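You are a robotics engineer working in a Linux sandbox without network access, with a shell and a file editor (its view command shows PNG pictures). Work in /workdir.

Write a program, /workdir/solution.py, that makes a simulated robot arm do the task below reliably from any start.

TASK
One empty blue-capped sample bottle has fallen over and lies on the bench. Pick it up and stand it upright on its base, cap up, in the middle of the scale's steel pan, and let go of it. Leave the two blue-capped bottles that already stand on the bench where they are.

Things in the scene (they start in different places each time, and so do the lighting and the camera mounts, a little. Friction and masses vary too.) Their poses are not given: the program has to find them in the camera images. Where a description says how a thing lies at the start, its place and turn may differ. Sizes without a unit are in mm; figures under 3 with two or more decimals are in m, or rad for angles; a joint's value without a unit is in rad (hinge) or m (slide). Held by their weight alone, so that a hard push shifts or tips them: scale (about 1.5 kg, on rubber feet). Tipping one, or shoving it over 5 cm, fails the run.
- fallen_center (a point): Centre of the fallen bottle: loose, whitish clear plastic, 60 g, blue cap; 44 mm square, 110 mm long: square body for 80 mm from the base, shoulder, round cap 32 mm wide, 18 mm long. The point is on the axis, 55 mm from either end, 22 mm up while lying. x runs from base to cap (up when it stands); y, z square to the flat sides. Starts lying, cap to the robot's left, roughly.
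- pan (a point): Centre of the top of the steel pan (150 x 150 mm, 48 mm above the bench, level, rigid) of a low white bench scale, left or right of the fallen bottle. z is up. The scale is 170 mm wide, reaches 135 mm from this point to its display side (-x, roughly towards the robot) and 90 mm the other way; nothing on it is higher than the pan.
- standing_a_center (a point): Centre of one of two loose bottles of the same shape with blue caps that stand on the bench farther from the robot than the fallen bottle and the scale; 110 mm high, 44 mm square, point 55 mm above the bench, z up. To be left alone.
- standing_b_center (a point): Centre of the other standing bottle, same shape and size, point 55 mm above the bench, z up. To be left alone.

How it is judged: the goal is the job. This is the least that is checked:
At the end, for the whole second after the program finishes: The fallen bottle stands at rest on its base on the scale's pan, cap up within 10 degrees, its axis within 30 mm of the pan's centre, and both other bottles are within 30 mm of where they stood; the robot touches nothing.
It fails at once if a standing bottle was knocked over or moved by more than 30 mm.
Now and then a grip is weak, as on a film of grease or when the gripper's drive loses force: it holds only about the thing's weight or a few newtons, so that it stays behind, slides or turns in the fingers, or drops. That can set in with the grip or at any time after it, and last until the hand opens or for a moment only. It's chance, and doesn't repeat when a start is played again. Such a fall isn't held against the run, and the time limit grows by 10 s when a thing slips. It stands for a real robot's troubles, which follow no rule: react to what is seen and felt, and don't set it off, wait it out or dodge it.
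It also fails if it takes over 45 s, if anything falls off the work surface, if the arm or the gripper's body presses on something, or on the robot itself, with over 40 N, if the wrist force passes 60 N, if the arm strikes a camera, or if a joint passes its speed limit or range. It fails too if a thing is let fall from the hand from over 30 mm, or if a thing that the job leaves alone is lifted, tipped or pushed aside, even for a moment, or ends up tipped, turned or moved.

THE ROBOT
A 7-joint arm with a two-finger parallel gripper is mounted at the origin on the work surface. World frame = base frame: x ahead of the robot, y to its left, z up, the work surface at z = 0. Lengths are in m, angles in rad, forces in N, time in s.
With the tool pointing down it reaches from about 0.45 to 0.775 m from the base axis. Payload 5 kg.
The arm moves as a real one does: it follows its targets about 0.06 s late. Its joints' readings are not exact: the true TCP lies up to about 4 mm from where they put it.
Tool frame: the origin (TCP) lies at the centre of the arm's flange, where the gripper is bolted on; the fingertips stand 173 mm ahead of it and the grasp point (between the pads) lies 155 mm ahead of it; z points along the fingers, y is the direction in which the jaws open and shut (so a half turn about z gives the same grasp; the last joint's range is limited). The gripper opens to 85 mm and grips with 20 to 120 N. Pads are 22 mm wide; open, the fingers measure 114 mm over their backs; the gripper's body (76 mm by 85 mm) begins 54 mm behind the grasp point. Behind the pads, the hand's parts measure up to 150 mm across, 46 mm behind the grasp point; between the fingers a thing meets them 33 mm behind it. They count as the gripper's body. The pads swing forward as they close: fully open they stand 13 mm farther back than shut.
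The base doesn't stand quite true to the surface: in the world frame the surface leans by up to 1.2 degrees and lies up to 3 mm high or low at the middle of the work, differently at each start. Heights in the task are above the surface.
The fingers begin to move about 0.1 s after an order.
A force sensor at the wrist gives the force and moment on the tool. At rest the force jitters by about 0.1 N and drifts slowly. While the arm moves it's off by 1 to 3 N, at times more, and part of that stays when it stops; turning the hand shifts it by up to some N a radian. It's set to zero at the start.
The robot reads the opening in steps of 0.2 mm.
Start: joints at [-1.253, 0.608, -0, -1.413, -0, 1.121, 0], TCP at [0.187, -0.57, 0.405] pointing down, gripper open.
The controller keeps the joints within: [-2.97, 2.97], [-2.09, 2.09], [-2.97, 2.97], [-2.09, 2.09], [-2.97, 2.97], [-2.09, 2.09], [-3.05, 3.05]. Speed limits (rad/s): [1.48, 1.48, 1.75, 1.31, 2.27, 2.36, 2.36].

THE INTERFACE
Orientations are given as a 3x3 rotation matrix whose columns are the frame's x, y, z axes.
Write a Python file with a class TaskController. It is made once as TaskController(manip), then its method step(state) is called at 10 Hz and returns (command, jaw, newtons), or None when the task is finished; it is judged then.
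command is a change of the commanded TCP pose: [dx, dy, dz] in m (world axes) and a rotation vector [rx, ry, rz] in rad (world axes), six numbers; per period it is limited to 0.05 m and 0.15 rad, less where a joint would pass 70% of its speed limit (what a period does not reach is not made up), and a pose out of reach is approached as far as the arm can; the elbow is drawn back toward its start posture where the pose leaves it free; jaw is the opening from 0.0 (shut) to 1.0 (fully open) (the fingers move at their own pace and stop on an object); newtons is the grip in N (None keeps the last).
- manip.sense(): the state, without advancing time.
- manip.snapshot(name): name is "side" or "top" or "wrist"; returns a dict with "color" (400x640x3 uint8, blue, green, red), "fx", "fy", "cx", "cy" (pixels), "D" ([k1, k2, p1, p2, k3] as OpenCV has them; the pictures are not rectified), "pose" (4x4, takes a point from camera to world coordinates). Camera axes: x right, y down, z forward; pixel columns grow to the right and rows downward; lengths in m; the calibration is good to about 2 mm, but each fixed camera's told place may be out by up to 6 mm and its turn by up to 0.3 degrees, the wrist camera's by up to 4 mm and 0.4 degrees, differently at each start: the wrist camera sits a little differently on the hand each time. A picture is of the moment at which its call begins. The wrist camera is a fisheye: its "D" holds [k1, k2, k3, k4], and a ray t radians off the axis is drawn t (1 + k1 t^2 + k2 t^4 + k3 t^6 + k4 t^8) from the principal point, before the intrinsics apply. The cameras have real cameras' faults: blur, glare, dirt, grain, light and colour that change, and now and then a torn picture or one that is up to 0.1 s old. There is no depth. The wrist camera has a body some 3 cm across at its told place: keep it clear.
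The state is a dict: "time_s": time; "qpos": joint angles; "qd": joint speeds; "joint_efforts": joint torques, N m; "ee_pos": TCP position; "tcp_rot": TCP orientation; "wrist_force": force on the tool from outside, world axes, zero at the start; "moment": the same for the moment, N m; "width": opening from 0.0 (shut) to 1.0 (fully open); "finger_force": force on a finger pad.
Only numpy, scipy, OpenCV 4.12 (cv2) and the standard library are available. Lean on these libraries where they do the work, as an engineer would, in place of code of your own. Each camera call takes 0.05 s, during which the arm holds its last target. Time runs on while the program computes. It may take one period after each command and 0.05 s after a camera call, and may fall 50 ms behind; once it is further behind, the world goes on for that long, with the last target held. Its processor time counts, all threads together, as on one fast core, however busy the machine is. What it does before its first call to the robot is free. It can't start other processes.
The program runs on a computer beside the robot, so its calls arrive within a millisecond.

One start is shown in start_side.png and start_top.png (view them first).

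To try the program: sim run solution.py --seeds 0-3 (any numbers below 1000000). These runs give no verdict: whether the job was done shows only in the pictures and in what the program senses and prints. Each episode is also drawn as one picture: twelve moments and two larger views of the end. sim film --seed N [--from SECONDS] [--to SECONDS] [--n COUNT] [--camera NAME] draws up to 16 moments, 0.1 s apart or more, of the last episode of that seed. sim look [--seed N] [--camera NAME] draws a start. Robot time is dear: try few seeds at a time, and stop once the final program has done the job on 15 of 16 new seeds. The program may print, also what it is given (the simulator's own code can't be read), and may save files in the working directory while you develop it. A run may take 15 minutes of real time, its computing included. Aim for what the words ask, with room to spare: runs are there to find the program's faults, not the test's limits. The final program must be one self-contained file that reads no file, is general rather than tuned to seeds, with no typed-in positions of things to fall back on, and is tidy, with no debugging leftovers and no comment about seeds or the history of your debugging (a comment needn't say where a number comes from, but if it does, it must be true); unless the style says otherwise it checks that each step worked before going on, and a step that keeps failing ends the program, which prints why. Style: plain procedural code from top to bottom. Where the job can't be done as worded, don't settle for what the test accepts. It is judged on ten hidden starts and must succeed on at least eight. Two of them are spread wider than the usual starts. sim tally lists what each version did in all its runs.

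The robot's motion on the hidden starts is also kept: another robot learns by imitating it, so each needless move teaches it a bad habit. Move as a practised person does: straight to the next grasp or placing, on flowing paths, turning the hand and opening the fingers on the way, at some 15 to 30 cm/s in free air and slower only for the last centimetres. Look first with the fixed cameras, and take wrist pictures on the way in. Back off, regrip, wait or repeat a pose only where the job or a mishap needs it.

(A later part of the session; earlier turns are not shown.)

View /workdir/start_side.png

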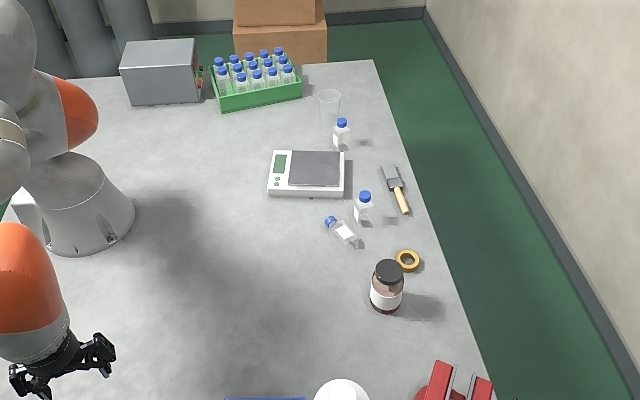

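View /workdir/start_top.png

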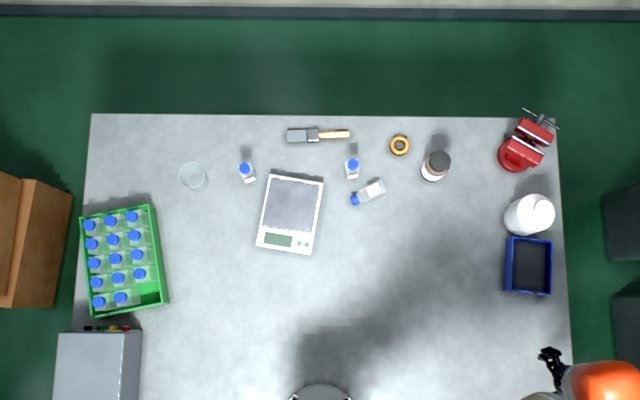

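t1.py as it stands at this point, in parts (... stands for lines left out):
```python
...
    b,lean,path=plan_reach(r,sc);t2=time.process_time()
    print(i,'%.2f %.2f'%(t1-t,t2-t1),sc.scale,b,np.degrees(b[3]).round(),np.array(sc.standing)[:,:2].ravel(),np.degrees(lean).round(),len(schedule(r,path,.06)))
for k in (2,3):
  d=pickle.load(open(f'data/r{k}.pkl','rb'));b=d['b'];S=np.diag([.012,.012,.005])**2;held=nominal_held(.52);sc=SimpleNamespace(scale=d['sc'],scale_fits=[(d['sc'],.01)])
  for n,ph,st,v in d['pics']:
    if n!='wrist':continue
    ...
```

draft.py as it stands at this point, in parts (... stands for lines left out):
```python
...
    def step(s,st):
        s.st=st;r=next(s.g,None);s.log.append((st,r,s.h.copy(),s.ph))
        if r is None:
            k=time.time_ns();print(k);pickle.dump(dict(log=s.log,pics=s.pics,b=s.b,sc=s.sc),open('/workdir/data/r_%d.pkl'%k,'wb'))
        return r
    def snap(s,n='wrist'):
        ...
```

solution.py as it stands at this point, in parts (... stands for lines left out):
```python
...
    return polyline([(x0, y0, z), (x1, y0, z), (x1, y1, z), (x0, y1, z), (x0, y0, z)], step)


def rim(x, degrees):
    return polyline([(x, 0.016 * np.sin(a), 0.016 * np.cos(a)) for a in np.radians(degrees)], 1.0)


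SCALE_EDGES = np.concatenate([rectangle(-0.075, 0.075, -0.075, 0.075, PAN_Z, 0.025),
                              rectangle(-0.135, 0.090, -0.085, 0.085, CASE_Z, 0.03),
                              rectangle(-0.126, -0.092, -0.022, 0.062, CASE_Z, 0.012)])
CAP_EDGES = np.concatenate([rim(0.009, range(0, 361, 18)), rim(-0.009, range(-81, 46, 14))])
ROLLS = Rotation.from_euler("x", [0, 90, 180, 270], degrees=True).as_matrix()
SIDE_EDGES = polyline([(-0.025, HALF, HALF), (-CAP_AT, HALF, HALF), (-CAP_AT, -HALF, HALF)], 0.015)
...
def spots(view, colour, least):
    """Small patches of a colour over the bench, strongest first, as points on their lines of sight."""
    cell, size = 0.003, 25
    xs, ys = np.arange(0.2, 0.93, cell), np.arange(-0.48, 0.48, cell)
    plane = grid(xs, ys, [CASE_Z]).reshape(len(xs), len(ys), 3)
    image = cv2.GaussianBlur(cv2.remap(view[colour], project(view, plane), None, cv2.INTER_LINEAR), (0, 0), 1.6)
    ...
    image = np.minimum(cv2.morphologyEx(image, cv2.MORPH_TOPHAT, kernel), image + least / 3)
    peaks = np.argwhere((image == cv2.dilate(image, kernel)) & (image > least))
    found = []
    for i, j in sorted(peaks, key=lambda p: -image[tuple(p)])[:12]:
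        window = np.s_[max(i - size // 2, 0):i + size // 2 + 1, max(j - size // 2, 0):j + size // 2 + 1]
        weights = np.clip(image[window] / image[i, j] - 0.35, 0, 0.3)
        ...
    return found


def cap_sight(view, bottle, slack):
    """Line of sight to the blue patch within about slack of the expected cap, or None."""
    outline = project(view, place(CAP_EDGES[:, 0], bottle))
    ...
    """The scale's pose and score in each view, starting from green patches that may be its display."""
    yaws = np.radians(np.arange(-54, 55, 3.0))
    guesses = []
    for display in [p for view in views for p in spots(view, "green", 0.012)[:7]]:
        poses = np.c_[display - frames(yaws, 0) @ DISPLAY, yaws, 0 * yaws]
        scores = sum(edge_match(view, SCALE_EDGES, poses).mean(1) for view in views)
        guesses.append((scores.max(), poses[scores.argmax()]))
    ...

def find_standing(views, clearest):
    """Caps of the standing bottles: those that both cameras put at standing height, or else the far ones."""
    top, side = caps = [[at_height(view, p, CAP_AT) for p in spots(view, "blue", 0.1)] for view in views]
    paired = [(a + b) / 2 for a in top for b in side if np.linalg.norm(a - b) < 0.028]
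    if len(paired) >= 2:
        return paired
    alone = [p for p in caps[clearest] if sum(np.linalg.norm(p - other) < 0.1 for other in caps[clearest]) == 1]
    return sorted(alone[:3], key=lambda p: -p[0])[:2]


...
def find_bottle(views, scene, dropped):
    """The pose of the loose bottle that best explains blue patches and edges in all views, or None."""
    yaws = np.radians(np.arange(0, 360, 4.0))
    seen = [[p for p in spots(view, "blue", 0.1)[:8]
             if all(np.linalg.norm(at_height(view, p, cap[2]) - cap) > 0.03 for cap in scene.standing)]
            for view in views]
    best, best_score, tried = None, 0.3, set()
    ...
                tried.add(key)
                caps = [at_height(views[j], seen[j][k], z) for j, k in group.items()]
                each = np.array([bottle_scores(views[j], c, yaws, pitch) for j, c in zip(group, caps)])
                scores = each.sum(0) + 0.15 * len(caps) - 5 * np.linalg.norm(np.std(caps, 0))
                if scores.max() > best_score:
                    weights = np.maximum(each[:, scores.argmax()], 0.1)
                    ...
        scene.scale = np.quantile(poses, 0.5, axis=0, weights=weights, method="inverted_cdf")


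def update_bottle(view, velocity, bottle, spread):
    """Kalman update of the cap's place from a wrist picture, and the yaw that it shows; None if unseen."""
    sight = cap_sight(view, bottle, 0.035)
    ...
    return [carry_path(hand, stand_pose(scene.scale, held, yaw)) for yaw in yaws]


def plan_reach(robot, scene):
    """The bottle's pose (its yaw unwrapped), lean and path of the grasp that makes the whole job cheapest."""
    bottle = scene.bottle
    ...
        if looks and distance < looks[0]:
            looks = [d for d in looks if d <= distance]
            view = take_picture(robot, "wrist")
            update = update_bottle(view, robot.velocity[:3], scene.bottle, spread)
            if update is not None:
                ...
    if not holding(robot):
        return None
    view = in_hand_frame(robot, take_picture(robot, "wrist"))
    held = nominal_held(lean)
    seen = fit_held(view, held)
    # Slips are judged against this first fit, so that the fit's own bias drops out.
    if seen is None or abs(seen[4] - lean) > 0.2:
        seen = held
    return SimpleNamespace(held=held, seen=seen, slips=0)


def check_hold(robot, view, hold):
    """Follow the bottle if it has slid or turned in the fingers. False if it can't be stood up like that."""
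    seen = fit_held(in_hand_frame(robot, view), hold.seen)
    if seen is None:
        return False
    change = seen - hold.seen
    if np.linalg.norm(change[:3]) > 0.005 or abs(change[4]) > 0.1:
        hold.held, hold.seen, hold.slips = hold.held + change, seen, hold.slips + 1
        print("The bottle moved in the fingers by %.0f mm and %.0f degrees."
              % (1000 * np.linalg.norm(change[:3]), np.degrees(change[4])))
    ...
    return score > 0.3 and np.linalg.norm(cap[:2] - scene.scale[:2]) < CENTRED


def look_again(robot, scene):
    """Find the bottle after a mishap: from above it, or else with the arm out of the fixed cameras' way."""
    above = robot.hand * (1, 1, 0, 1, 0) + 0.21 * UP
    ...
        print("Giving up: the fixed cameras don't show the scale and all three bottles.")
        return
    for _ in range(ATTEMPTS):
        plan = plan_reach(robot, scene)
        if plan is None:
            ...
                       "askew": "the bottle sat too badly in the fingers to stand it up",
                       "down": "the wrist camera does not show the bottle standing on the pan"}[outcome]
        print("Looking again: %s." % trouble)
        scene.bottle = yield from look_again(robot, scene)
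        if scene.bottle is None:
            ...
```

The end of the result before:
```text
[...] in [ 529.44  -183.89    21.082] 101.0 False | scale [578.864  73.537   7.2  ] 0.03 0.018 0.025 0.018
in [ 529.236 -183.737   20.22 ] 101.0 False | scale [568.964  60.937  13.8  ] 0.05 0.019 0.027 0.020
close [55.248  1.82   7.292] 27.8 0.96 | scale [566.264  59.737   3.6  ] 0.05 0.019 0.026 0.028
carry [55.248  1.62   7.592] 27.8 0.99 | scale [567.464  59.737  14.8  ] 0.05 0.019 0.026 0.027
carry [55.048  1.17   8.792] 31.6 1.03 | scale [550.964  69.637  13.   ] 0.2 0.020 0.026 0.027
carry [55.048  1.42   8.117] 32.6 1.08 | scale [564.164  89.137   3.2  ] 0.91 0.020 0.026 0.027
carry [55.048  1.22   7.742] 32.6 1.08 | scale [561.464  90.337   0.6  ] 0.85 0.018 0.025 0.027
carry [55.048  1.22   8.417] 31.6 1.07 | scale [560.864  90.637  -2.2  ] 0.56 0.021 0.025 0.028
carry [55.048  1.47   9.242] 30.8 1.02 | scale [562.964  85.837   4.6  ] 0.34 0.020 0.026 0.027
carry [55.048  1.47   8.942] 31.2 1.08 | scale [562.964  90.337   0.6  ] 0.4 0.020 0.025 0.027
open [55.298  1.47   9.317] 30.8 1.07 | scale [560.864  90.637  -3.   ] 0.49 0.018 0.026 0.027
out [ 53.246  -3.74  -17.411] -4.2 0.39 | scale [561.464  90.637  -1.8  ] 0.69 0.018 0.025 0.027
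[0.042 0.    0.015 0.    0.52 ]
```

```bash
cd /workdir; cat > t2.py <<'E'
from solution import *
import solution as S_,pickle
np.set_printoptions(precision=3,suppress=True,linewidth=200)
class M:
    def __init__(s,d):s.d=d
    def snapshot(s,n):return s.d[n][0]
d=pickle.load(open(f'data/s11.pkl','rb'));r=start_robot(M(d),d['state'])
yaws=np.radians(np.arange(0,360,4.))
for n in('top','side'):
    v=take_picture(r,n)
    for p in spots(v,'blue',.1):
        c=at_height(v,p,.022);s=bottle_scores(v,c,yaws,0);print(n,c,s.max().round(2),s.argmax()*4)
for k in (2,3):
  d=pickle.load(open(f'data/r{k}.pkl','rb'));b=d['b']
  for n,ph,st,v in d['pics'][3:9]:
    r=SimpleNamespace(manip=M({'wrist':[v]}),state=st);v=take_picture(r,'wrist');e,dr=cap_sight(v,b,.035);c=at_height(v,e+dr,.022)
    out=[]
    for R,L in((.016,.009),(.015,.009),(.015,.008)):
      m=CAP_EDGES*[L/.009,R/.016,R/.016]
      P=np.array([[*(c+dr*x),b[3],0] for x in np.arange(-.03,.05,.002)]);p=P[edge_match(v,m,P).mean(1).argmax()];p,s=refine(v,m,p,(.001,.001,.001,0,0));out+=[p[:3]*1000,s.round(2)]
    print(k,np.linalg.norm(c-e).round(3),*out)
E
python3 t2.py
```

```text
top [0.803 0.144 0.022] 0.19 0
top [ 0.777 -0.155  0.022] 0.28 352
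top [0.517 0.134 0.022] 0.34 56
top [0.555 0.465 0.022] 0.9 252
top [0.502 0.473 0.022] 0.78 256
side [ 0.785 -0.073  0.022] 0.42 244
side [0.812 0.233 0.022] 0.15 76
side [0.525 0.141 0.022] 0.31 56
2 0.472 [581.842 219.641 -10.932] 0.28 [581.982 216.633  -8.299] 0.27 [583.106 192.571  12.767] 0.29
2 0.394 [575.465 212.815 -17.159] 0.29 [575.465 212.815 -17.159] 0.27 [575.465 212.815 -17.159] 0.25
2 0.326 [571.97  200.148 -22.546] 0.31 [572.17  200.148 -22.546] 0.31 [571.52  200.148 -22.546] 0.24
2 0.276 [576.88  182.35   -3.748] 0.73 [577.971 181.79    0.809] 0.78 [583.973 178.714  22.35 ] 0.69
2 0.235 [577.626 174.129   4.275] 0.57 [581.589 176.43   15.188] 0.59 [584.384 178.441  24.052] 0.56
2 0.173 [579.595 173.703  13.499] 0.83 [582.011 175.587  18.483] 0.83 [585.372 178.55   24.459] 0.82
3 0.335 [ 532.238 -178.784    1.112] 0.06 [ 529.797 -175.692   -6.463] 0.01 [ 531.715 -186.515   19.35 ] 0.05
3 0.307 [ 529.223 -180.971   -3.976] 0.14 [ 529.419 -182.847    4.249] 0.17 [ 529.223 -186.131   17.806] 0.11
3 0.286 [ 527.335 -182.877   -3.727] 0.58 [ 528.491 -184.206   15.374] 0.63 [ 528.097 -185.135   27.976] 0.54
3 0.267 [ 526.121 -188.62   -19.484] 0.73 [ 526.161 -188.513  -17.077] 0.76 [ 527.321 -185.688    6.55 ] 0.7
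3 0.229 [ 526.883 -192.097   -9.073] 0.65 [ 527.254 -189.377   -0.431] 0.66 [ 527.497 -186.737    9.252] 0.63
3 0.16 [ 527.558 -190.888    3.848] 0.76 [ 527.897 -188.54     8.921] 0.77 [ 528.35  -185.259   15.086] 0.74
```

```bash
cd /workdir; python3 - <<'E'
s=open('solution.py').read()
def rep(a,b):
    global s
    assert s.count(a)==1,a
    s=s.replace(a,b)
rep('''def rim(x, degrees):
    return polyline([(x, 0.016 * np.sin(a), 0.016 * np.cos(a))''','''def rim(x, degrees):
    """An arc of the cap's edge; the rounded rims show about 1 mm inside the cap's full size."""
    return polyline([(x, 0.015 * np.sin(a), 0.015 * np.cos(a))''')
rep("rim(0.009, range(0, 361, 18)), rim(-0.009,","rim(0.008, range(0, 361, 18)), rim(-0.008,")
rep("np.arange(-0.48, 0.48, cell)","np.arange(-0.56, 0.56, cell)")
rep("-image[tuple(p)])[:12]","-image[tuple(p)])[:30]")
rep('''def cap_sight(''','''def cap_spots(view):
    """Blue patches in the middle part of the bench, leaving out those crowded together as in the rack."""
    found = np.reshape(spots(view, "blue", 0.1), (-1, 3))
    return [p for p in found if abs(p[1]) < WORK_Y and (np.linalg.norm(found - p, axis=1) < 0.095).sum() < 3][:8]


def cap_sight(''')
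rep('''    for display in [p for view in views for p in spots(view, "green", 0.012)[:7]]:
''','''    patches = [[p for p in spots(view, "green", 0.012) if abs(p[1]) < WORK_Y][:10] for view in views]
    for display in sum(patches, []):
''')
rep('''for p in spots(view, "blue", 0.1)] for view in views]''','''for p in cap_spots(view)] for view in views]''')
rep('''    alone = [p for p in caps[clearest] if sum(np.linalg.norm(p - other) < 0.1 for other in caps[clearest]) == 1]
    return sorted(alone[:3], key''','''    return sorted(caps[clearest][:3], key''')
rep('''spots(view, "blue", 0.1)[:8]
''','''cap_spots(view)
''')
rep("scores = each.sum(0) + 0.15","scores = (0.5 * np.tanh(each / 0.5)).sum(0) + 0.15")
rep('''
# Robot
''','''WORK_Y = 0.45                                   # half the width of the bench's part that is searched

# Robot
''')
rep('''    held = nominal_held(lean)
    seen = fit_held(view, held)
    # Slips are judged against this first fit, so that the fit's own bias drops out.
    if seen is None or abs(seen[4] - lean) > 0.2:
        seen = held
    return SimpleNamespace(held=held, seen=seen, slips=0)
''','''    held = fit_held(view, nominal_held(lean))
    if held is None:
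        held = nominal_held(lean)
    if scene.bottle[4] in (0, np.pi / 2) and abs(held[4] - lean) < 0.2:
        held[4] = lean                          # the surface holds the bottle truer than the picture shows it
    return SimpleNamespace(held=held, slips=0)
''')
rep('''view), hold.seen)
    if seen is None:
        return False
    change = seen - hold.seen
    if np.linalg.norm(change[:3]) > 0.005 or abs(change[4]) > 0.1:
        hold.held, hold.seen, hold.slips = hold.held + change, seen, hold.slips + 1''','''view), hold.held)
    if seen is None:
        return False
    change = seen - hold.held
    if np.linalg.norm(change[:3]) > 0.005 or abs(change[4]) > 0.11:
        hold.held, hold.slips = seen, hold.slips + 1''')
open('solution.py','w').write(s)
E
python3 t1.py | cut -c1-150
cat > dev.py <<'E'
import pickle,time,numpy as np,types
S=types.ModuleType('S');exec(compile(open('/workdir/solution.py').read(),'solution','exec'),S.__dict__)
np.set_printoptions(precision=1,suppress=True,linewidth=200)
G=types.SimpleNamespace(pics=[],log=[],t=0,ph='',robot=None)
def f(p): return None if p is None else np.r_[p[:3]*1000,np.degrees(p[3:])]
def spy(n,show):
    o=getattr(S,n)
    def w(*a,**k):
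        r=o(*a,**k);m=show(r,*a)
        if m is not None: print('%.1f'%G.t,n,*m)
        return r
    setattr(S,n,w)
def gspy(n,show):
    o=getattr(S,n)
    def w(*a):
        G.ph=n;r=yield from o(*a);print('%.1f'%G.t,n,*show(r,*a));return r
    setattr(S,n,w)
def keep(r,*a): G.robot=r
spy('start_robot',keep)
spy('survey',lambda r,*a:r and (f(r.scale),f(r.bottle)))
spy('plan_reach',lambda r,*a:r and (f(r[0])[3].round(),np.degrees(r[1]).round()))
spy('update_bottle',lambda r,*a:(r and f(r[0]),))
spy('fit_held',lambda r,*a:(f(r),))
gspy('reach',lambda r,*a:(r,))
def su(r,ro,sc,h):
    st=ro.state;R=st['tcp_rot']*S.FLIP;cap=st['ee_pos']-S.TOOL*R[:,2]+R@h.held[:3]
    return r,f(ro.hand),'err',(cap-sc.scale[:3]-(0,0,.149))*1000,'scale z',np.array([p[2]*1000 for p,w in sc.scale_fits[1:]]),f(sc.scale)
gspy('stand_up',su);gspy('lay_down',lambda *a:());gspy('look_again',lambda r,*a:(f(r),));gspy('withdraw',lambda *a:())
class M:
    def __init__(s,m):s.m=m
    def snapshot(s,n):
        v=s.m.snapshot(n);G.pics.append((n,G.ph,G.robot.state,v));return v
class TaskController:
    def __init__(s,m): s.c=S.TaskController(M(m));s.k=time.time_ns()%10**10;s.m=m
    def fault(s,st,r): return r
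    def step(s,st):
        G.t=st['time_s'];r=s.c.step(st)
        if r is not None: r=s.fault(st,r)
        G.log.append((st,r,G.robot.hand,G.ph))
        if r is None:
            for n in('top','side'):G.pics.append((n,'end',st,s.m.snapshot(n)))
            print('log',s.k);pickle.dump(dict(log=G.log,pics=G.pics),open('/workdir/data/r_%d.pkl'%s.k,'wb'))
        return r
E
sim run dev.py --seeds 0-3
```

```text
0 0.17 0.08 [ 0.579 -0.043 -0.     0.109  0.   ] [0.659 0.204 0.022 0.838 0.   ] 48.0 [ 0.766 -0.104  0.79   0.181] 30.0 43
1 0.23 0.17 [ 0.443  0.237  0.    -0.052  0.   ] [ 0.555 -0.131  0.022  2.513  0.   ] 144.0 [ 0.805 -0.127  0.73   0.13 ] 22.0 45
2 0.24 0.13 [ 0.59  -0.07   0.    -0.226  0.   ] [0.596 0.182 0.022 1.047 0.   ] 60.0 [ 0.755 -0.125  0.793  0.108] 30.0 41
3 0.26 0.13 [ 0.565  0.079  0.    -0.169  0.   ] [ 0.53  -0.194  0.022  1.815  0.   ] 104.0 [ 0.793 -0.082  0.765  0.095] 30.0 39
4 0.25 0.13 [ 0.623 -0.264 -0.    -0.17   0.   ] [0.618 0.161 0.022 1.117 0.   ] 64.0 [ 0.78   0.213  0.777 -0.077] 30.0 40
5 0.24 0.13 [ 0.546  0.288 -0.    -0.229  0.   ] [ 0.529 -0.167  0.022  1.047  0.   ] 60.0 [ 0.858 -0.081  0.778  0.109] 30.0 32
6 0.22 0.13 [ 0.548 -0.068 -0.    -0.089  0.   ] [0.539 0.226 0.022 1.815 0.   ] 104.0 [ 0.798 -0.113  0.745  0.089] 30.0 42
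7 0.24 0.13 [0.45  0.3   0.    0.157 0.   ] [ 0.601 -0.174  0.022  1.047  0.   ] 60.0 [ 0.742 -0.121  0.806  0.087] 30.0 32
8 0.27 0.13 [ 0.576 -0.147  0.    -0.077  0.   ] [0.489 0.176 0.022 1.676 0.   ] 96.0 [ 0.777  0.099  0.803 -0.116] 30.0 39
9 0.24 0.18 [0.505 0.098 0.    0.196 0.   ] [ 0.441 -0.179  0.022  2.025  0.   ] 116.0 [ 0.804 -0.026  0.751  0.148] 14.0 40
10 0.25 0.13 [ 0.488 -0.236 -0.     0.17   0.   ] [0.583 0.106 0.022 0.698 0.   ] 40.0 [ 0.76  -0.072  0.804  0.172] 30.0 38
11 0.23 0.12 [ 0.405 -0.208 -0.    -0.179  0.   ] [0.521 0.137 0.022 0.977 0.   ] 56.0 [ 0.786  0.14   0.761 -0.144] 30.0 38
in [587.801 188.409  23.075] 61.0 False | scale [581.068 -68.675   1.4  ] 0.92 0.035 0.024 0.017
in [586.872 186.95   23.309] 61.0 False | scale [581.068 -65.975  -1.2  ] 1.03 0.034 0.023 0.016
in [585.919 183.787  24.786] 61.0 False | scale [579.868 -67.175  -3.8  ] 1.05 0.032 0.022 0.015
in [585.621 180.447  27.048] 59.0 False | scale [581.068 -65.675  -2.   ] 1.0 0.034 0.022 0.016
in [585.584 178.462  28.937] 58.0 False | scale [579.868 -68.675  -2.8  ] 0.81 0.034 0.021 0.016
in [585.669 178.607  28.698] 61.0 False | scale [577.768 -77.675  -4.2  ] 0.86 0.033 0.022 0.015
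in [585.792 179.004  27.793] 60.0 False | scale [576.268 -77.975  -3.4  ] 0.53 0.033 0.022 0.016
in [585.855 179.194  26.926] 58.0 False | scale [570.568 -51.275   2.   ] 0.27 0.032 0.022 0.016
close [35.668 -2.049 12.955] 26.8 0.96 | scale [583.768 -51.275  -3.4  ] 0.18 0.033 0.021 0.024
carry [35.468 -2.049 12.655] 26.2 0.98 | scale [575.068 -51.275   6.8  ] 0.25 0.022 0.023 0.025
carry [35.218 -2.049 13.78 ] 30.0 1.07 | scale [577.768 -79.175  -6.8  ] 0.33 0.017 0.021 0.023
carry [35.418 -2.049 13.405] 31.7 1.13 | scale [582.268 -59.975  -5.2  ] 0.24 0.021 0.020 0.021
carry [35.168 -2.049 13.03 ] 31.1 1.08 | scale [579.868 -64.475  -5.   ] 0.25 0.016 0.019 0.021
carry [35.168 -2.049 13.03 ] 28.8 0.94 | scale [585.868 -65.975 -12.6  ] 0.19 0.014 0.019 0.021
carry [35.168 -1.599 12.73 ] 29.3 0.88 | scale [581.068 -65.675  -3.8  ] 0.29 0.013 0.022 0.021
carry [34.618 -0.599 12.205] 30.3 0.83 | scale [581.068 -65.675  -3.8  ] 0.39 0.014 0.019 0.022
open [35.068 -0.599 14.08 ] 31.8 0.81 | scale [581.068 -64.475  -4.6  ] 0.39 0.022 0.019 0.021
out None | scale [582.568 -61.175  -8.2  ] 0.59 0.014 0.019 0.005
in [ 529.271 -185.665   22.864] 104.0 False | scale [564.164  75.637   9.   ] 0.74 0.015 0.019 0.013
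in [ 529.543 -184.696   22.449] 104.0 False | scale [564.164  80.137   6.   ] 0.6 0.013 0.019 0.014
in [ 529.791 -184.237   21.936] 103.0 False | scale [564.164  82.837   4.2  ] 0.19 0.013 0.019 0.013
in [ 529.917 -184.224   21.872] 102.0 False | scale [558.164  60.937   0.   ] 0.04 0.013 0.019 0.013
in [ 529.896 -184.384   22.195] 102.0 False | scale [548.264  59.737  -1.6  ] 0.0 0.013 0.019 0.014
in [ 529.655 -184.241   21.864] 102.0 False | scale [570.164  63.637  17.8  ] 0.03 0.013 0.019 0.014
in [ 529.394 -183.955   20.872] 101.0 False | scale [578.864  73.537   7.2  ] 0.03 0.012 0.020 0.016
in [ 529.202 -183.811   20.055] 101.0 False | scale [568.964  60.937  13.8  ] 0.05 0.015 0.021 0.015
close [56.974 -0.436 16.974] 26.8 0.96 | scale [566.264  59.737   3.6  ] 0.05 0.014 0.021 0.023
carry [56.974 -0.436 16.974] 27.2 0.99 | scale [567.464  59.737  14.8  ] 0.05 0.015 0.021 0.022
carry [56.724 -0.636 17.274] 31.0 1.05 | scale [550.964  69.637  13.   ] 0.2 0.015 0.022 0.023
carry [56.724 -0.636 17.274] 31.6 1.09 | scale [564.164  89.137   3.2  ] 0.91 0.014 0.020 0.021
carry [56.724 -0.636 16.599] 31.6 1.08 | scale [561.464  90.337   0.6  ] 0.85 0.014 0.020 0.020
carry [56.724 -0.636 17.274] 30.5 1.08 | scale [560.864  90.637  -2.2  ] 0.56 0.013 0.020 0.022
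carry [56.724 -0.636 17.949] 30.0 1.02 | scale [562.964  85.837   4.6  ] 0.34 0.015 0.021 0.023
carry [56.924 -0.636 18.249] 30.4 1.07 | scale [562.964  90.337   0.6  ] 0.4 0.015 0.022 0.023
open [56.924 -0.636 18.249] 29.9 1.07 | scale [560.864  90.637  -3.   ] 0.49 0.015 0.021 0.023
out [55.311 -5.402 -3.957] -3.5 0.37 | scale [561.464  90.637  -1.8  ] 0.69 0.015 0.021 0.023
[0.042 0.    0.015 0.    0.52 ]
seed 0: ran (11.45 s)
  peaks (forces smoothed over 0.04 s; joint_speed as a share of its limit): {'wrist_N': 14.81, 'joint_speed': 0.61}
  printed:
    0.0 survey [579.3 -43.2  -0.    6.3   0. ] [659.4 203.6  22.   48.    0. ]
    0.0 plan_reach 48.0 30.0
    2.9 update_bottle [654.4 203.9  22.2  48.    0. ]
    3.5 update_bottle [653.4 201.7  22.5  42.    0. ]
    4.0 update_bottle [652.9 197.7  23.8  44.    0. ]
    4.5 reach None
    5.0 fit_held [40.7  0.3 17.5  0.  28.5]
    5.6 fit_held [41.1  0.1 18.5  0.  29.5]
    6.7 fit_held [41.3 -0.1 20.   0.  31. ]
    7.5 fit_held [41.3 -0.1 20.   0.  30.5]
    9.1 fit_held [41.9 -0.7 20.   0.  30.8]
    9.1 stand_up down [579.3 -48.4 107.7  85.7  60. ] err [0.2 0.1 2.6] scale z [ 3.  -1.8] [579.3 -43.2  -0.    7.    0. ]
    10.0 withdraw
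    Done: the bottle stands on the pan.
    log 677360387
seed 1: ran (11.25 s)
  peaks (forces smoothed over 0.04 s; joint_speed as a share of its limit): {'wrist_N': 10.21, 'joint_speed': 0.6}
  printed:
    0.0 survey [442.9 236.7  -0.   -3.    0. ] [ 555.4 -131.1   22.   144.     0. ]
    0.0 plan_reach 144.0 22.0
    2.8 update_bottle [ 554.9 -129.2   22.1  143.     0. ]
    3.8 update_bottle [ 557.2 -129.3   25.2  144.     0. ]
    4.2 update_bottle [ 556.1 -131.2   26.3  145.     0. ]
    4.8 reach None
    5.2 fit_held [43.6  1.7  9.7  0.  18.2]
    5.8 fit_held [42.4  2.1  7.3  0.  25.8]
    6.5 fit_held [42.6  1.9  7.9  0.  23.5]
    7.3 fit_held [43.8  1.7 10.   0.  23.3]
    8.8 fit_held [43.6  1.2  9.4  0.  23. ]
    8.8 stand_up down [446.6 227.8 112.8 118.1  68. ] err [-0.   0.1  2.2] scale z [5.4] [441.7 233.4   5.4  -3.4   0. ]
    9.8 withdraw
    Done: the bottle stands on the pan.
    log 929626928
seed 2: ran (11.12 s, 0.07 s of it while the program computed)
  peaks (forces smoothed over 0.04 s; joint_speed as a share of its limit): {'wrist_N': 14.73, 'joint_speed': 0.61}
  printed:
    0.0 survey [589.9 -69.5   0.  -12.9   0. ] [596.2 182.2  22.   60.    0. ]
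    0.0 plan_reach 60.0 30.0
    2.8 update_bottle [584.8 183.9  22.8  60.    0. ]
    3.4 update_bottle [584.1 181.7  23.1  60.    0. ]
    3.9 update_bottle [584.1 177.9  24.5  57.    0. ]
    4.4 reach None
    4.8 fit_held [42.9 -0.2 15.1  0.  26.2]
    5.5 fit_held [42.7 -0.  15.6  0.  33.8]
    6.3 fit_held [42.9 -0.5 16.2  0.  31. ]
    7.1 fit_held [42.7 -0.  16.3  0.  28.3]
    8.7 fit_held [43.1 -0.5 16.   0.  30. ]
    8.7 stand_up down [579.4 -75.1 103.3  83.4  60. ] err [0.2 0.1 1.1] scale z [-2.2 -5.4] [580.6 -66.8  -2.2 -12.2   0. ]
    9.7 withdraw
    Done: the bottle stands on the pan.
    log 641105935
seed 3: ran (10.45 s)
  peaks (forces smoothed over 0.04 s; joint_speed as a share of its limit): {'wrist_N': 17.35, 'joint_speed': 0.59}
  printed:
    0.0 survey [565.4  79.    0.   -9.5   0. ] [ 530.1 -194.3   22.   104.     0. ]
    0.0 plan_reach 104.0 30.0
    2.2 update_bottle [ 528.9 -185.6   22.7  104.     0. ]
    3.1 update_bottle [ 528.7 -185.1   22.1  102.     0. ]
    3.6 update_bottle [ 528.4 -184.9   21.3  101.     0. ]
    4.2 reach None
    4.5 fit_held [44.8  0.6 11.3  0.  25.7]
    5.2 fit_held [44.   0.4 10.8  0.  32.9]
    5.8 fit_held [44.   0.4 10.8  0.  31.7]
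    6.5 fit_held [44.8  0.  12.8  0.  30.6]
    8.1 fit_held [45.  -0.4 13.2  0.  29.4]
    8.1 stand_up down [563.5  79.8 105.2  99.3  60. ] err [0.1 0.2 2.7] scale z [-3. -2.] [560.9  92.2  -2.   -9.3   0. ]
    9.0 withdraw
    Done: the bottle stands on the pan.
    log 1080854161
seed 0 drawn, picture: /workdir/pics/film_20_0.png
seed 1 drawn, picture: /workdir/pics/film_20_1.png
seed 2 drawn, picture: /workdir/pics/film_20_2.png
seed 3 drawn, picture: /workdir/pics/film_20_3.png
4 run
```

View /workdir/pics/film_20_1.png

```bash
cd /workdir; cat > pl.py <<'E'
import pickle,sys,numpy as np
np.set_printoptions(precision=1,suppress=True,linewidth=200)
L=pickle.load(open(f'data/r_{sys.argv[1]}.pkl','rb'))['log'];t0,t1=(float(x) for x in sys.argv[2:4])
pp=None
for st,r,h,ph in L:
    p=st['ee_pos']+.155*st['tcp_rot'][:,2]
    if pp is not None and t0<=st['time_s']<=t1: print('%.2f %s'%(st['time_s'],ph),p*1000,'v%3.0f'%(np.linalg.norm(p-pp)*1e4),np.degrees(h[3:]),st['qpos'],st['wrist_force'],'%.1f %.1f'%(st['width']*85,st['finger_force']))
    pp=p
E
python3 pl.py 929626928 0 20
```

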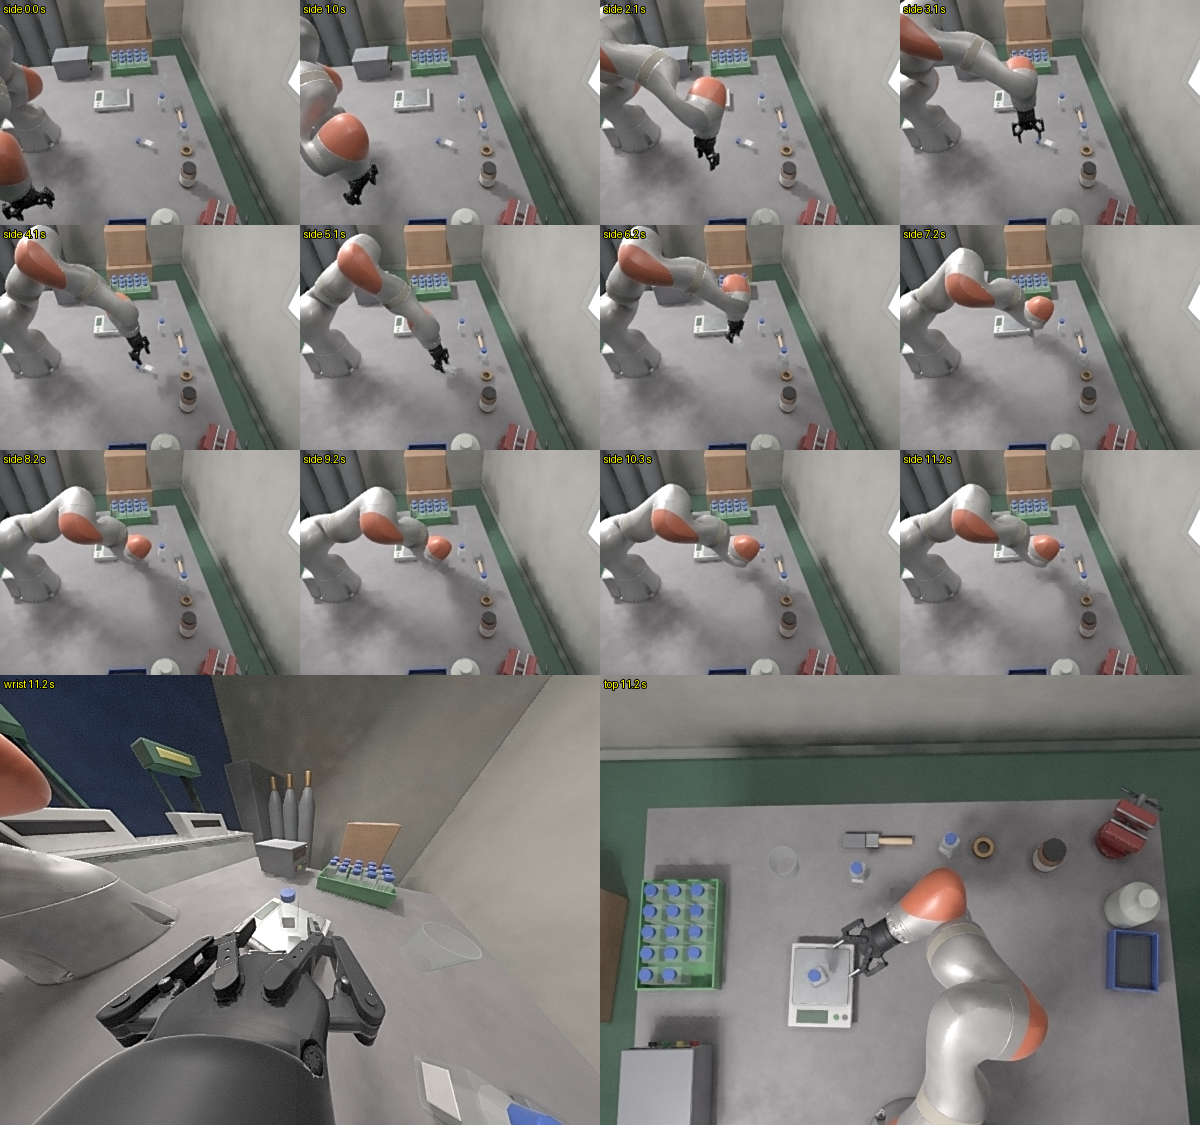

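```text
0.20 reach [ 188.5 -569.3  249.7] v 12 [-68.5  -0.3] [-1.3  0.6  0.  -1.4 -0.   1.1 -0. ] [ 0.  0. -0.] 85.0 0.0
0.30 reach [ 192.3 -566.9  249.7] v 44 [-64.8  -0.7] [-1.2  0.6  0.  -1.4 -0.   1.1 -0. ] [-0.   0.4  0.2] 75.2 0.0
0.40 reach [ 199.1 -562.5  249.6] v 81 [-59.8  -1.2] [-1.2  0.6  0.  -1.4 -0.   1.1 -0.1] [0.3 0.1 1. ] 75.0 0.0
0.50 reach [ 209.1 -556.1  249.5] v119 [-53.8  -1.8] [-1.2  0.6  0.  -1.4 -0.   1.1 -0.1] [0.2 1.5 0.6] 75.0 0.0
0.60 reach [ 221.9 -547.9  249.4] v151 [-47.6  -2.5] [-1.2  0.6  0.1 -1.4 -0.   1.1 -0.2] [ 1.1  1.4 -0.4] 75.0 0.0
0.70 reach [ 236.1 -538.7  249.2] v170 [-41.5  -3.1] [-1.2  0.6  0.1 -1.4 -0.1  1.2 -0.2] [ 1.7  1.1 -1.5] 75.0 0.0
0.80 reach [ 250.3 -529.4  249.1] v169 [-35.4  -3.7] [-1.2  0.6  0.1 -1.4 -0.1  1.2 -0.3] [ 1.5  1.1 -0.2] 75.0 0.0
0.90 reach [ 264.  -520.   248.8] v167 [-29.2  -4.3] [-1.2  0.6  0.1 -1.4 -0.1  1.2 -0.4] [ 2.   2.8 -0.2] 75.0 0.0
1.00 reach [ 277.7 -510.3  248.4] v168 [-23.1  -5. ] [-1.1  0.6  0.1 -1.4 -0.1  1.2 -0.4] [2.1 2.3 0.7] 75.0 0.0
1.10 reach [ 291.4 -500.6  248. ] v168 [-16.9  -5.6] [-1.1  0.6  0.2 -1.4 -0.1  1.2 -0.5] [ 1.4  3.4 -0.7] 75.0 0.0
1.20 reach [ 305.  -490.8  247.5] v168 [-10.8  -6.2] [-1.1  0.6  0.2 -1.4 -0.2  1.2 -0.5] [ 2.6  3.9 -0.9] 75.0 0.0
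1.30 reach [ 318.2 -480.7  246.9] v167 [-4.7 -6.8] [-1.1  0.6  0.2 -1.4 -0.2  1.2 -0.6] [2.1 4.7 1. ] 75.0 0.0
1.40 reach [ 331.4 -470.5  246.2] v167 [ 1.5 -7.5] [-1.   0.6  0.2 -1.4 -0.2  1.2 -0.7] [ 3.3  5.4 -1.2] 75.0 0.0
1.50 reach [ 344.5 -460.3  245.5] v166 [ 7.6 -8.1] [-1.   0.6  0.2 -1.4 -0.2  1.2 -0.7] [ 2.4  5.7 -1. ] 75.0 0.0
1.60 reach [ 357.4 -449.9  244.7] v166 [13.7 -8.7] [-1.   0.6  0.2 -1.4 -0.3  1.2 -0.8] [ 1.7  7.7 -1.8] 75.0 0.0
1.70 reach [ 370.  -439.1  243.7] v166 [19.9 -9.3] [-1.   0.6  0.2 -1.4 -0.3  1.2 -0.8] [ 1.2  6.2 -1.3] 75.0 0.0
1.80 reach [ 382.6 -428.4  242.7] v166 [ 26. -10.] [-0.9  0.6  0.2 -1.4 -0.3  1.2 -0.9] [1.  8.3 0.1] 75.0 0.0
1.90 reach [ 394.8 -417.5  241.5] v165 [ 32.2 -10.6] [-0.9  0.6  0.3 -1.5 -0.3  1.2 -1. ] [1.9 8.1 0.1] 75.0 0.0
2.00 reach [ 406.9 -406.3  240.2] v165 [ 38.3 -11.2] [-0.9  0.6  0.3 -1.5 -0.3  1.2 -1. ] [ 1.2  8.6 -1.4] 75.0 0.0
2.10 reach [ 418.8 -395.   238.9] v165 [ 44.4 -11.9] [-0.8  0.6  0.3 -1.5 -0.4  1.2 -1.1] [ 0.6  9.  -1.4] 75.0 0.0
2.20 reach [ 430.6 -383.5  237.3] v165 [ 50.6 -12.5] [-0.8  0.6  0.3 -1.5 -0.4  1.2 -1.1] [ 1.2  9.9 -2.3] 75.0 0.0
2.30 reach [ 442.  -371.7  235.6] v165 [ 56.7 -13.1] [-0.8  0.6  0.3 -1.5 -0.4  1.1 -1.2] [ 0.6  9.8 -0.8] 75.0 0.0
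2.40 reach [ 453.3 -359.8  233.8] v165 [ 62.8 -13.7] [-0.8  0.6  0.3 -1.5 -0.4  1.1 -1.2] [-0.4  9.  -0.1] 75.0 0.0
2.50 reach [ 464.3 -347.6  231.8] v165 [ 69.  -14.4] [-0.7  0.6  0.3 -1.5 -0.5  1.1 -1.3] [-0.8 10.6 -1.2] 75.0 0.0
2.60 reach [ 475.  -335.1  229.6] v166 [ 75.1 -15. ] [-0.7  0.6  0.3 -1.5 -0.5  1.1 -1.4] [-2.6 10.9 -0.8] 75.0 0.0
2.70 reach [ 485.5 -322.5  227.1] v166 [ 81.3 -15.6] [-0.7  0.6  0.3 -1.6 -0.5  1.  -1.4] [-2.6  9.3 -0.6] 75.0 0.0
2.80 reach [ 495.7 -309.5  224.5] v167 [ 87.4 -16.2] [-0.6  0.6  0.3 -1.6 -0.5  1.  -1.5] [-3.5  9.9 -0.3] 75.0 0.0
2.95 reach [ 505.6 -296.5  221.6] v167 [ 93.4 -16.9] [-0.6  0.6  0.3 -1.6 -0.5  1.  -1.5] [-5.9  8.  -0.8] 75.0 0.0
3.05 reach [ 515.1 -282.9  218.3] v169 [ 99.4 -17.5] [-0.6  0.6  0.3 -1.6 -0.6  0.9 -1.6] [-4.7  8.8 -2.5] 75.0 0.0
3.15 reach [ 524.4 -268.8  214.7] v172 [105.4 -18.1] [-0.6  0.6  0.3 -1.6 -0.6  0.9 -1.6] [-4.8  9.9 -1. ] 75.0 0.0
3.25 reach [ 533.3 -254.6  210.7] v173 [111.4 -18.7] [-0.6  0.6  0.3 -1.7 -0.6  0.9 -1.7] [-5.1 10.5 -2.7] 75.0 0.0
3.35 reach [ 541.9 -240.2  206.2] v174 [117.3 -19.4] [-0.5  0.6  0.3 -1.7 -0.6  0.8 -1.8] [-7.3  8.5 -2.3] 75.0 0.0
3.45 reach [ 550.3 -225.5  201.1] v177 [123.4 -20. ] [-0.5  0.6  0.3 -1.7 -0.6  0.8 -1.8] [-6.7  9.2 -0.9] 75.0 0.0
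3.55 reach [ 558.6 -210.7  195. ] v180 [129.4 -20.6] [-0.5  0.6  0.3 -1.7 -0.7  0.7 -1.9] [-7.6  9.1 -2.6] 75.0 0.0
3.65 reach [ 566.9 -196.   187.7] v184 [135.5 -21.2] [-0.5  0.6  0.3 -1.7 -0.7  0.7 -1.9] [-7.7  8.3 -3.3] 75.0 0.0
3.75 reach [ 575.3 -181.4  178. ] v194 [141.4 -21.8] [-0.5  0.6  0.3 -1.8 -0.7  0.6 -2. ] [-6.3  8.  -1.9] 75.0 0.0
3.90 reach [ 584.  -167.2  163.1] v224 [143.5 -22. ] [-0.4  0.6  0.3 -1.8 -0.7  0.6 -2. ] [-9.4  6.  -1.1] 75.0 0.0
4.00 reach [ 589.8 -157.7  141. ] v247 [143.8 -22. ] [-0.4  0.6  0.3 -1.8 -0.8  0.5 -2. ] [-8.7  7.7 -2.6] 75.0 0.0
4.10 reach [ 591.8 -155.2  114.8] v265 [144. -22.] [-0.4  0.7  0.2 -1.8 -0.8  0.4 -2. ] [-9.   7.  -2.2] 75.0 0.0
4.20 reach [ 592.4 -155.1   89.4] v254 [144.5 -22. ] [-0.3  0.7  0.2 -1.8 -0.8  0.4 -2. ] [-8.9  5.9 -2.3] 75.0 0.0
4.35 reach [ 592.6 -155.3   69.4] v200 [145. -22.] [-0.3  0.8  0.1 -1.8 -0.8  0.3 -2. ] [-8.   6.4 -0.5] 75.0 0.0
4.45 reach [ 592.1 -156.1   56.9] v124 [145. -22.] [-0.3  0.8  0.1 -1.8 -0.8  0.3 -2. ] [-9.   6.2 -2.2] 75.0 0.0
4.55 reach [ 592.  -156.5   48.7] v 82 [145. -22.] [-0.2  0.8  0.1 -1.8 -0.8  0.3 -2. ] [-8.   6.6 -1.9] 75.0 0.0
4.65 reach [ 592.1 -156.4   42.5] v 63 [145. -22.] [-0.2  0.8  0.1 -1.8 -0.8  0.3 -2. ] [-8.3  5.9 -1.9] 75.0 0.0
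4.75 reach [ 592.2 -156.4   37. ] v 54 [145. -22.] [-0.2  0.8  0.  -1.8 -0.8  0.2 -2. ] [-8.4  6.5 -1.7] 75.0 0.0
4.85 reach [ 592.1 -156.4   34.2] v 28 [145. -22.] [-0.2  0.8  0.  -1.8 -0.8  0.2 -2. ] [-8.4  6.4 -2.2] 75.0 0.0
4.95 reach [ 592.2 -156.5   34.3] v  1 [145. -22.] [-0.2  0.8  0.  -1.8 -0.7  0.2 -2. ] [-8.6  6.1 -1.8] 62.2 0.0
5.05 reach [ 592.2 -156.5   34.4] v  1 [145. -22.] [-0.2  0.8  0.  -1.8 -0.7  0.2 -2. ] [-8.7  6.2 -1.7] 47.5 0.0
5.15 stand_up [ 592.3 -156.4   34.5] v  1 [145.  -21.9] [-0.2  0.8 -0.  -1.8 -0.7  0.2 -2. ] [-8.1  6.1  2.2] 43.5 26.2
5.30 stand_up [ 592.  -156.3   36.1] v 17 [144.9 -21.7] [-0.2  0.8 -0.  -1.8 -0.7  0.2 -2.1] [-9.1  6.2 -2.6] 43.5 25.8
5.40 stand_up [ 591.8 -155.9   42.9] v 68 [144.7 -21.1] [-0.2  0.8 -0.  -1.8 -0.7  0.2 -2.1] [-9.   5.8 -3.4] 43.5 25.8
5.50 stand_up [ 591.5 -154.9   55.8] v129 [144.2 -19.3] [-0.2  0.8  0.  -1.8 -0.6  0.3 -2.1] [-8.9  5.7 -3.2] 43.5 25.8
5.60 stand_up [ 590.3 -151.8   74.2] v188 [143.1 -15.7] [-0.2  0.8  0.1 -1.8 -0.6  0.3 -2.2] [-8.8  7.1 -3.9] 43.5 25.8
5.70 stand_up [ 587.6 -144.3   97. ] v242 [141.6 -10.6] [-0.3  0.7  0.1 -1.7 -0.5  0.5 -2.2] [-9.1  5.2 -3.8] 43.5 25.8
5.80 stand_up [ 582.6 -130.7  119.2] v264 [139.9  -4.9] [-0.3  0.7  0.2 -1.7 -0.5  0.6 -2.3] [-7.7  5.6 -2.3] 43.5 25.8
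5.95 stand_up [ 575.1 -111.7  136.2] v266 [138.1   1.1] [-0.4  0.7  0.3 -1.7 -0.4  0.7 -2.3] [-9.9  5.1 -3.9] 43.5 25.8
6.05 stand_up [567.6 -90.1 148.8] v261 [136.3   7. ] [-0.4  0.7  0.3 -1.6 -0.3  0.9 -2.4] [-6.9  4.7  0.8] 43.5 25.8
6.15 stand_up [559.  -66.6 157.9] v266 [134.6  13. ] [-0.4  0.7  0.3 -1.6 -0.2  1.  -2.4] [-6.7  6.5 -0.2] 43.5 25.8
6.25 stand_up [549.7 -41.9 164.4] v272 [132.8  18.8] [-0.4  0.7  0.4 -1.5 -0.1  1.1 -2.4] [-6.9  7.   1.3] 43.5 25.8
6.35 stand_up [540.1 -16.5 169.2] v276 [131.1  24.5] [-0.4  0.7  0.4 -1.5 -0.1  1.1 -2.4] [-7.5  5.7  0.1] 43.5 25.8
6.45 stand_up [530.5   9.1 172.5] v276 [129.5  30.1] [-0.4  0.8  0.4 -1.5  0.   1.2 -2.3] [-5.4  5.3  0. ] 43.5 25.8
6.55 stand_up [520.9  34.8 174.9] v275 [127.8  35.6] [-0.4  0.8  0.4 -1.5  0.1  1.3 -2.3] [-6.2  6.6  2.2] 43.5 25.8
6.70 stand_up [511.2  60.7 176.5] v277 [126.2  41. ] [-0.4  0.8  0.4 -1.5  0.1  1.3 -2.3] [-7.   1.1  2.8] 43.5 25.8
6.80 stand_up [501.6  86.2 177.3] v273 [124.6  46.4] [-0.4  0.8  0.4 -1.5  0.2  1.3 -2.3] [-5.8  5.2 -0.1] 43.5 25.8
6.90 stand_up [491.9 112.  177.5] v275 [123.   51.7] [-0.4  0.9  0.5 -1.5  0.3  1.3 -2.3] [-4.4  3.9  0.8] 43.5 25.8
7.00 stand_up [482.2 137.7 177.1] v275 [121.4  57. ] [-0.4  0.9  0.5 -1.5  0.3  1.3 -2.3] [-4.8  3.2  1.6] 43.5 25.8
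7.10 stand_up [472.5 163.3 175.9] v274 [119.8  62.3] [-0.4  0.9  0.5 -1.5  0.4  1.3 -2.3] [-4.9  3.8  2.3] 43.5 25.8
7.20 stand_up [462.9 188.7 173.4] v273 [118.5  66.6] [-0.4  1.   0.5 -1.5  0.5  1.3 -2.3] [-5.   3.4  0.9] 43.5 25.8
7.30 stand_up [454.  212.  167.9] v255 [118.1  68. ] [-0.4  1.   0.5 -1.6  0.5  1.3 -2.3] [-3.8  1.1  0.8] 43.5 25.8
7.45 stand_up [448.5 226.3 157.7] v184 [118.1  68. ] [-0.4  1.1  0.6 -1.6  0.6  1.3 -2.4] [-2.8  1.9  4.1] 43.5 25.8
7.55 stand_up [446.9 229.3 146.1] v121 [118.1  68. ] [-0.4  1.1  0.6 -1.6  0.6  1.2 -2.4] [-4.3  1.8  1. ] 43.5 25.8
7.65 stand_up [446.9 229.  138. ] v 81 [118.1  68. ] [-0.4  1.1  0.5 -1.6  0.6  1.2 -2.4] [-3.7  1.2  1.5] 43.5 25.8
7.75 stand_up [447.  228.7 133. ] v 51 [118.1  68. ] [-0.4  1.1  0.5 -1.6  0.6  1.2 -2.4] [-3.6  1.3  2.2] 43.5 25.8
7.85 stand_up [446.9 228.4 129.4] v 36 [118.1  68. ] [-0.4  1.1  0.5 -1.6  0.6  1.2 -2.4] [-4.   2.4  1.5] 43.5 25.8
7.95 stand_up [446.8 228.1 126.4] v 29 [118.1  68. ] [-0.4  1.1  0.5 -1.6  0.6  1.2 -2.4] [-3.   1.8  2. ] 43.5 25.8
8.05 stand_up [446.7 228.  123.9] v 25 [118.1  68. ] [-0.4  1.1  0.5 -1.6  0.6  1.2 -2.4] [-4.   2.3  1.5] 43.5 25.8
8.15 stand_up [446.7 227.9 121.8] v 21 [118.1  68. ] [-0.4  1.1  0.5 -1.6  0.6  1.2 -2.4] [-3.3  2.   1.9] 43.5 25.8
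8.25 stand_up [446.6 227.8 119.9] v 19 [118.1  68. ] [-0.4  1.1  0.5 -1.6  0.6  1.2 -2.4] [-4.1  2.3  1.5] 43.5 25.8
8.35 stand_up [446.6 227.8 118.3] v 16 [118.1  68. ] [-0.4  1.1  0.5 -1.6  0.6  1.2 -2.4] [-3.9  1.8  1.6] 43.5 25.8
8.45 stand_up [446.6 227.7 116.8] v 15 [118.1  68. ] [-0.4  1.1  0.5 -1.6  0.6  1.2 -2.4] [-3.5  2.1  1.3] 43.5 25.8
8.55 stand_up [446.6 227.8 115.3] v 15 [118.1  68. ] [-0.4  1.1  0.5 -1.5  0.6  1.2 -2.4] [-3.8  2.2  1.8] 43.5 25.8
8.65 stand_up [446.6 227.8 113.9] v 14 [118.1  68. ] [-0.3  1.1  0.5 -1.5  0.6  1.2 -2.4] [-3.9  2.   1.6] 43.5 25.8
8.75 stand_up [446.6 227.7 112.4] v 14 [118.1  68. ] [-0.3  1.1  0.5 -1.5  0.6  1.2 -2.4] [-2.4  2.2  9.4] 43.5 26.2
8.85 stand_up [446.6 227.9 112.5] v  1 [118.1  68. ] [-0.3  1.1  0.5 -1.5  0.6  1.2 -2.4] [-3.8  1.4  5.5] 43.5 26.1
9.00 stand_up [446.6 227.7 112.7] v  2 [118.1  68. ] [-0.3  1.1  0.5 -1.5  0.6  1.2 -2.4] [-3.8  2.1  1.7] 43.5 25.9
9.10 withdraw [446.6 227.7 112.6] v  0 [118.1  68. ] [-0.3  1.1  0.5 -1.5  0.6  1.2 -2.4] [-3.7  1.9  2.1] 56.5 0.0
9.20 withdraw [447.3 226.5 113.4] v 15 [118.1  68. ] [-0.3  1.1  0.5 -1.5  0.6  1.2 -2.4] [-3.4  2.5  2.5] 70.8 0.0
9.30 withdraw [449.8 221.6 115.8] v 60 [118.1  68. ] [-0.3  1.1  0.5 -1.5  0.6  1.3 -2.4] [-3.4  3.1  1.9] 75.0 0.0
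9.40 withdraw [455.  212.1 121.1] v121 [118.1  68. ] [-0.4  1.1  0.5 -1.5  0.6  1.3 -2.4] [-4.3  2.9  1.1] 75.0 0.0
9.50 withdraw [462.4 198.4 130. ] v180 [118.1  68. ] [-0.4  1.1  0.5 -1.5  0.6  1.3 -2.4] [-4.   2.3  1.3] 75.0 0.0
9.60 withdraw [470.9 182.6 142.4] v218 [118.1  68. ] [-0.4  1.1  0.5 -1.5  0.6  1.4 -2.4] [-3.9  2.7  2.3] 75.0 0.0
9.70 withdraw [477.7 169.9 154.3] v186 [118.1  68. ] [-0.4  1.1  0.5 -1.5  0.6  1.4 -2.4] [-2.8  1.3  3. ] 75.0 0.0
9.80 withdraw [480.9 163.7 161.1] v 98 [118.1  68. ] [-0.4  1.1  0.5 -1.4  0.6  1.4 -2.4] [-3.5  1.   3.4] 75.0 0.0
```

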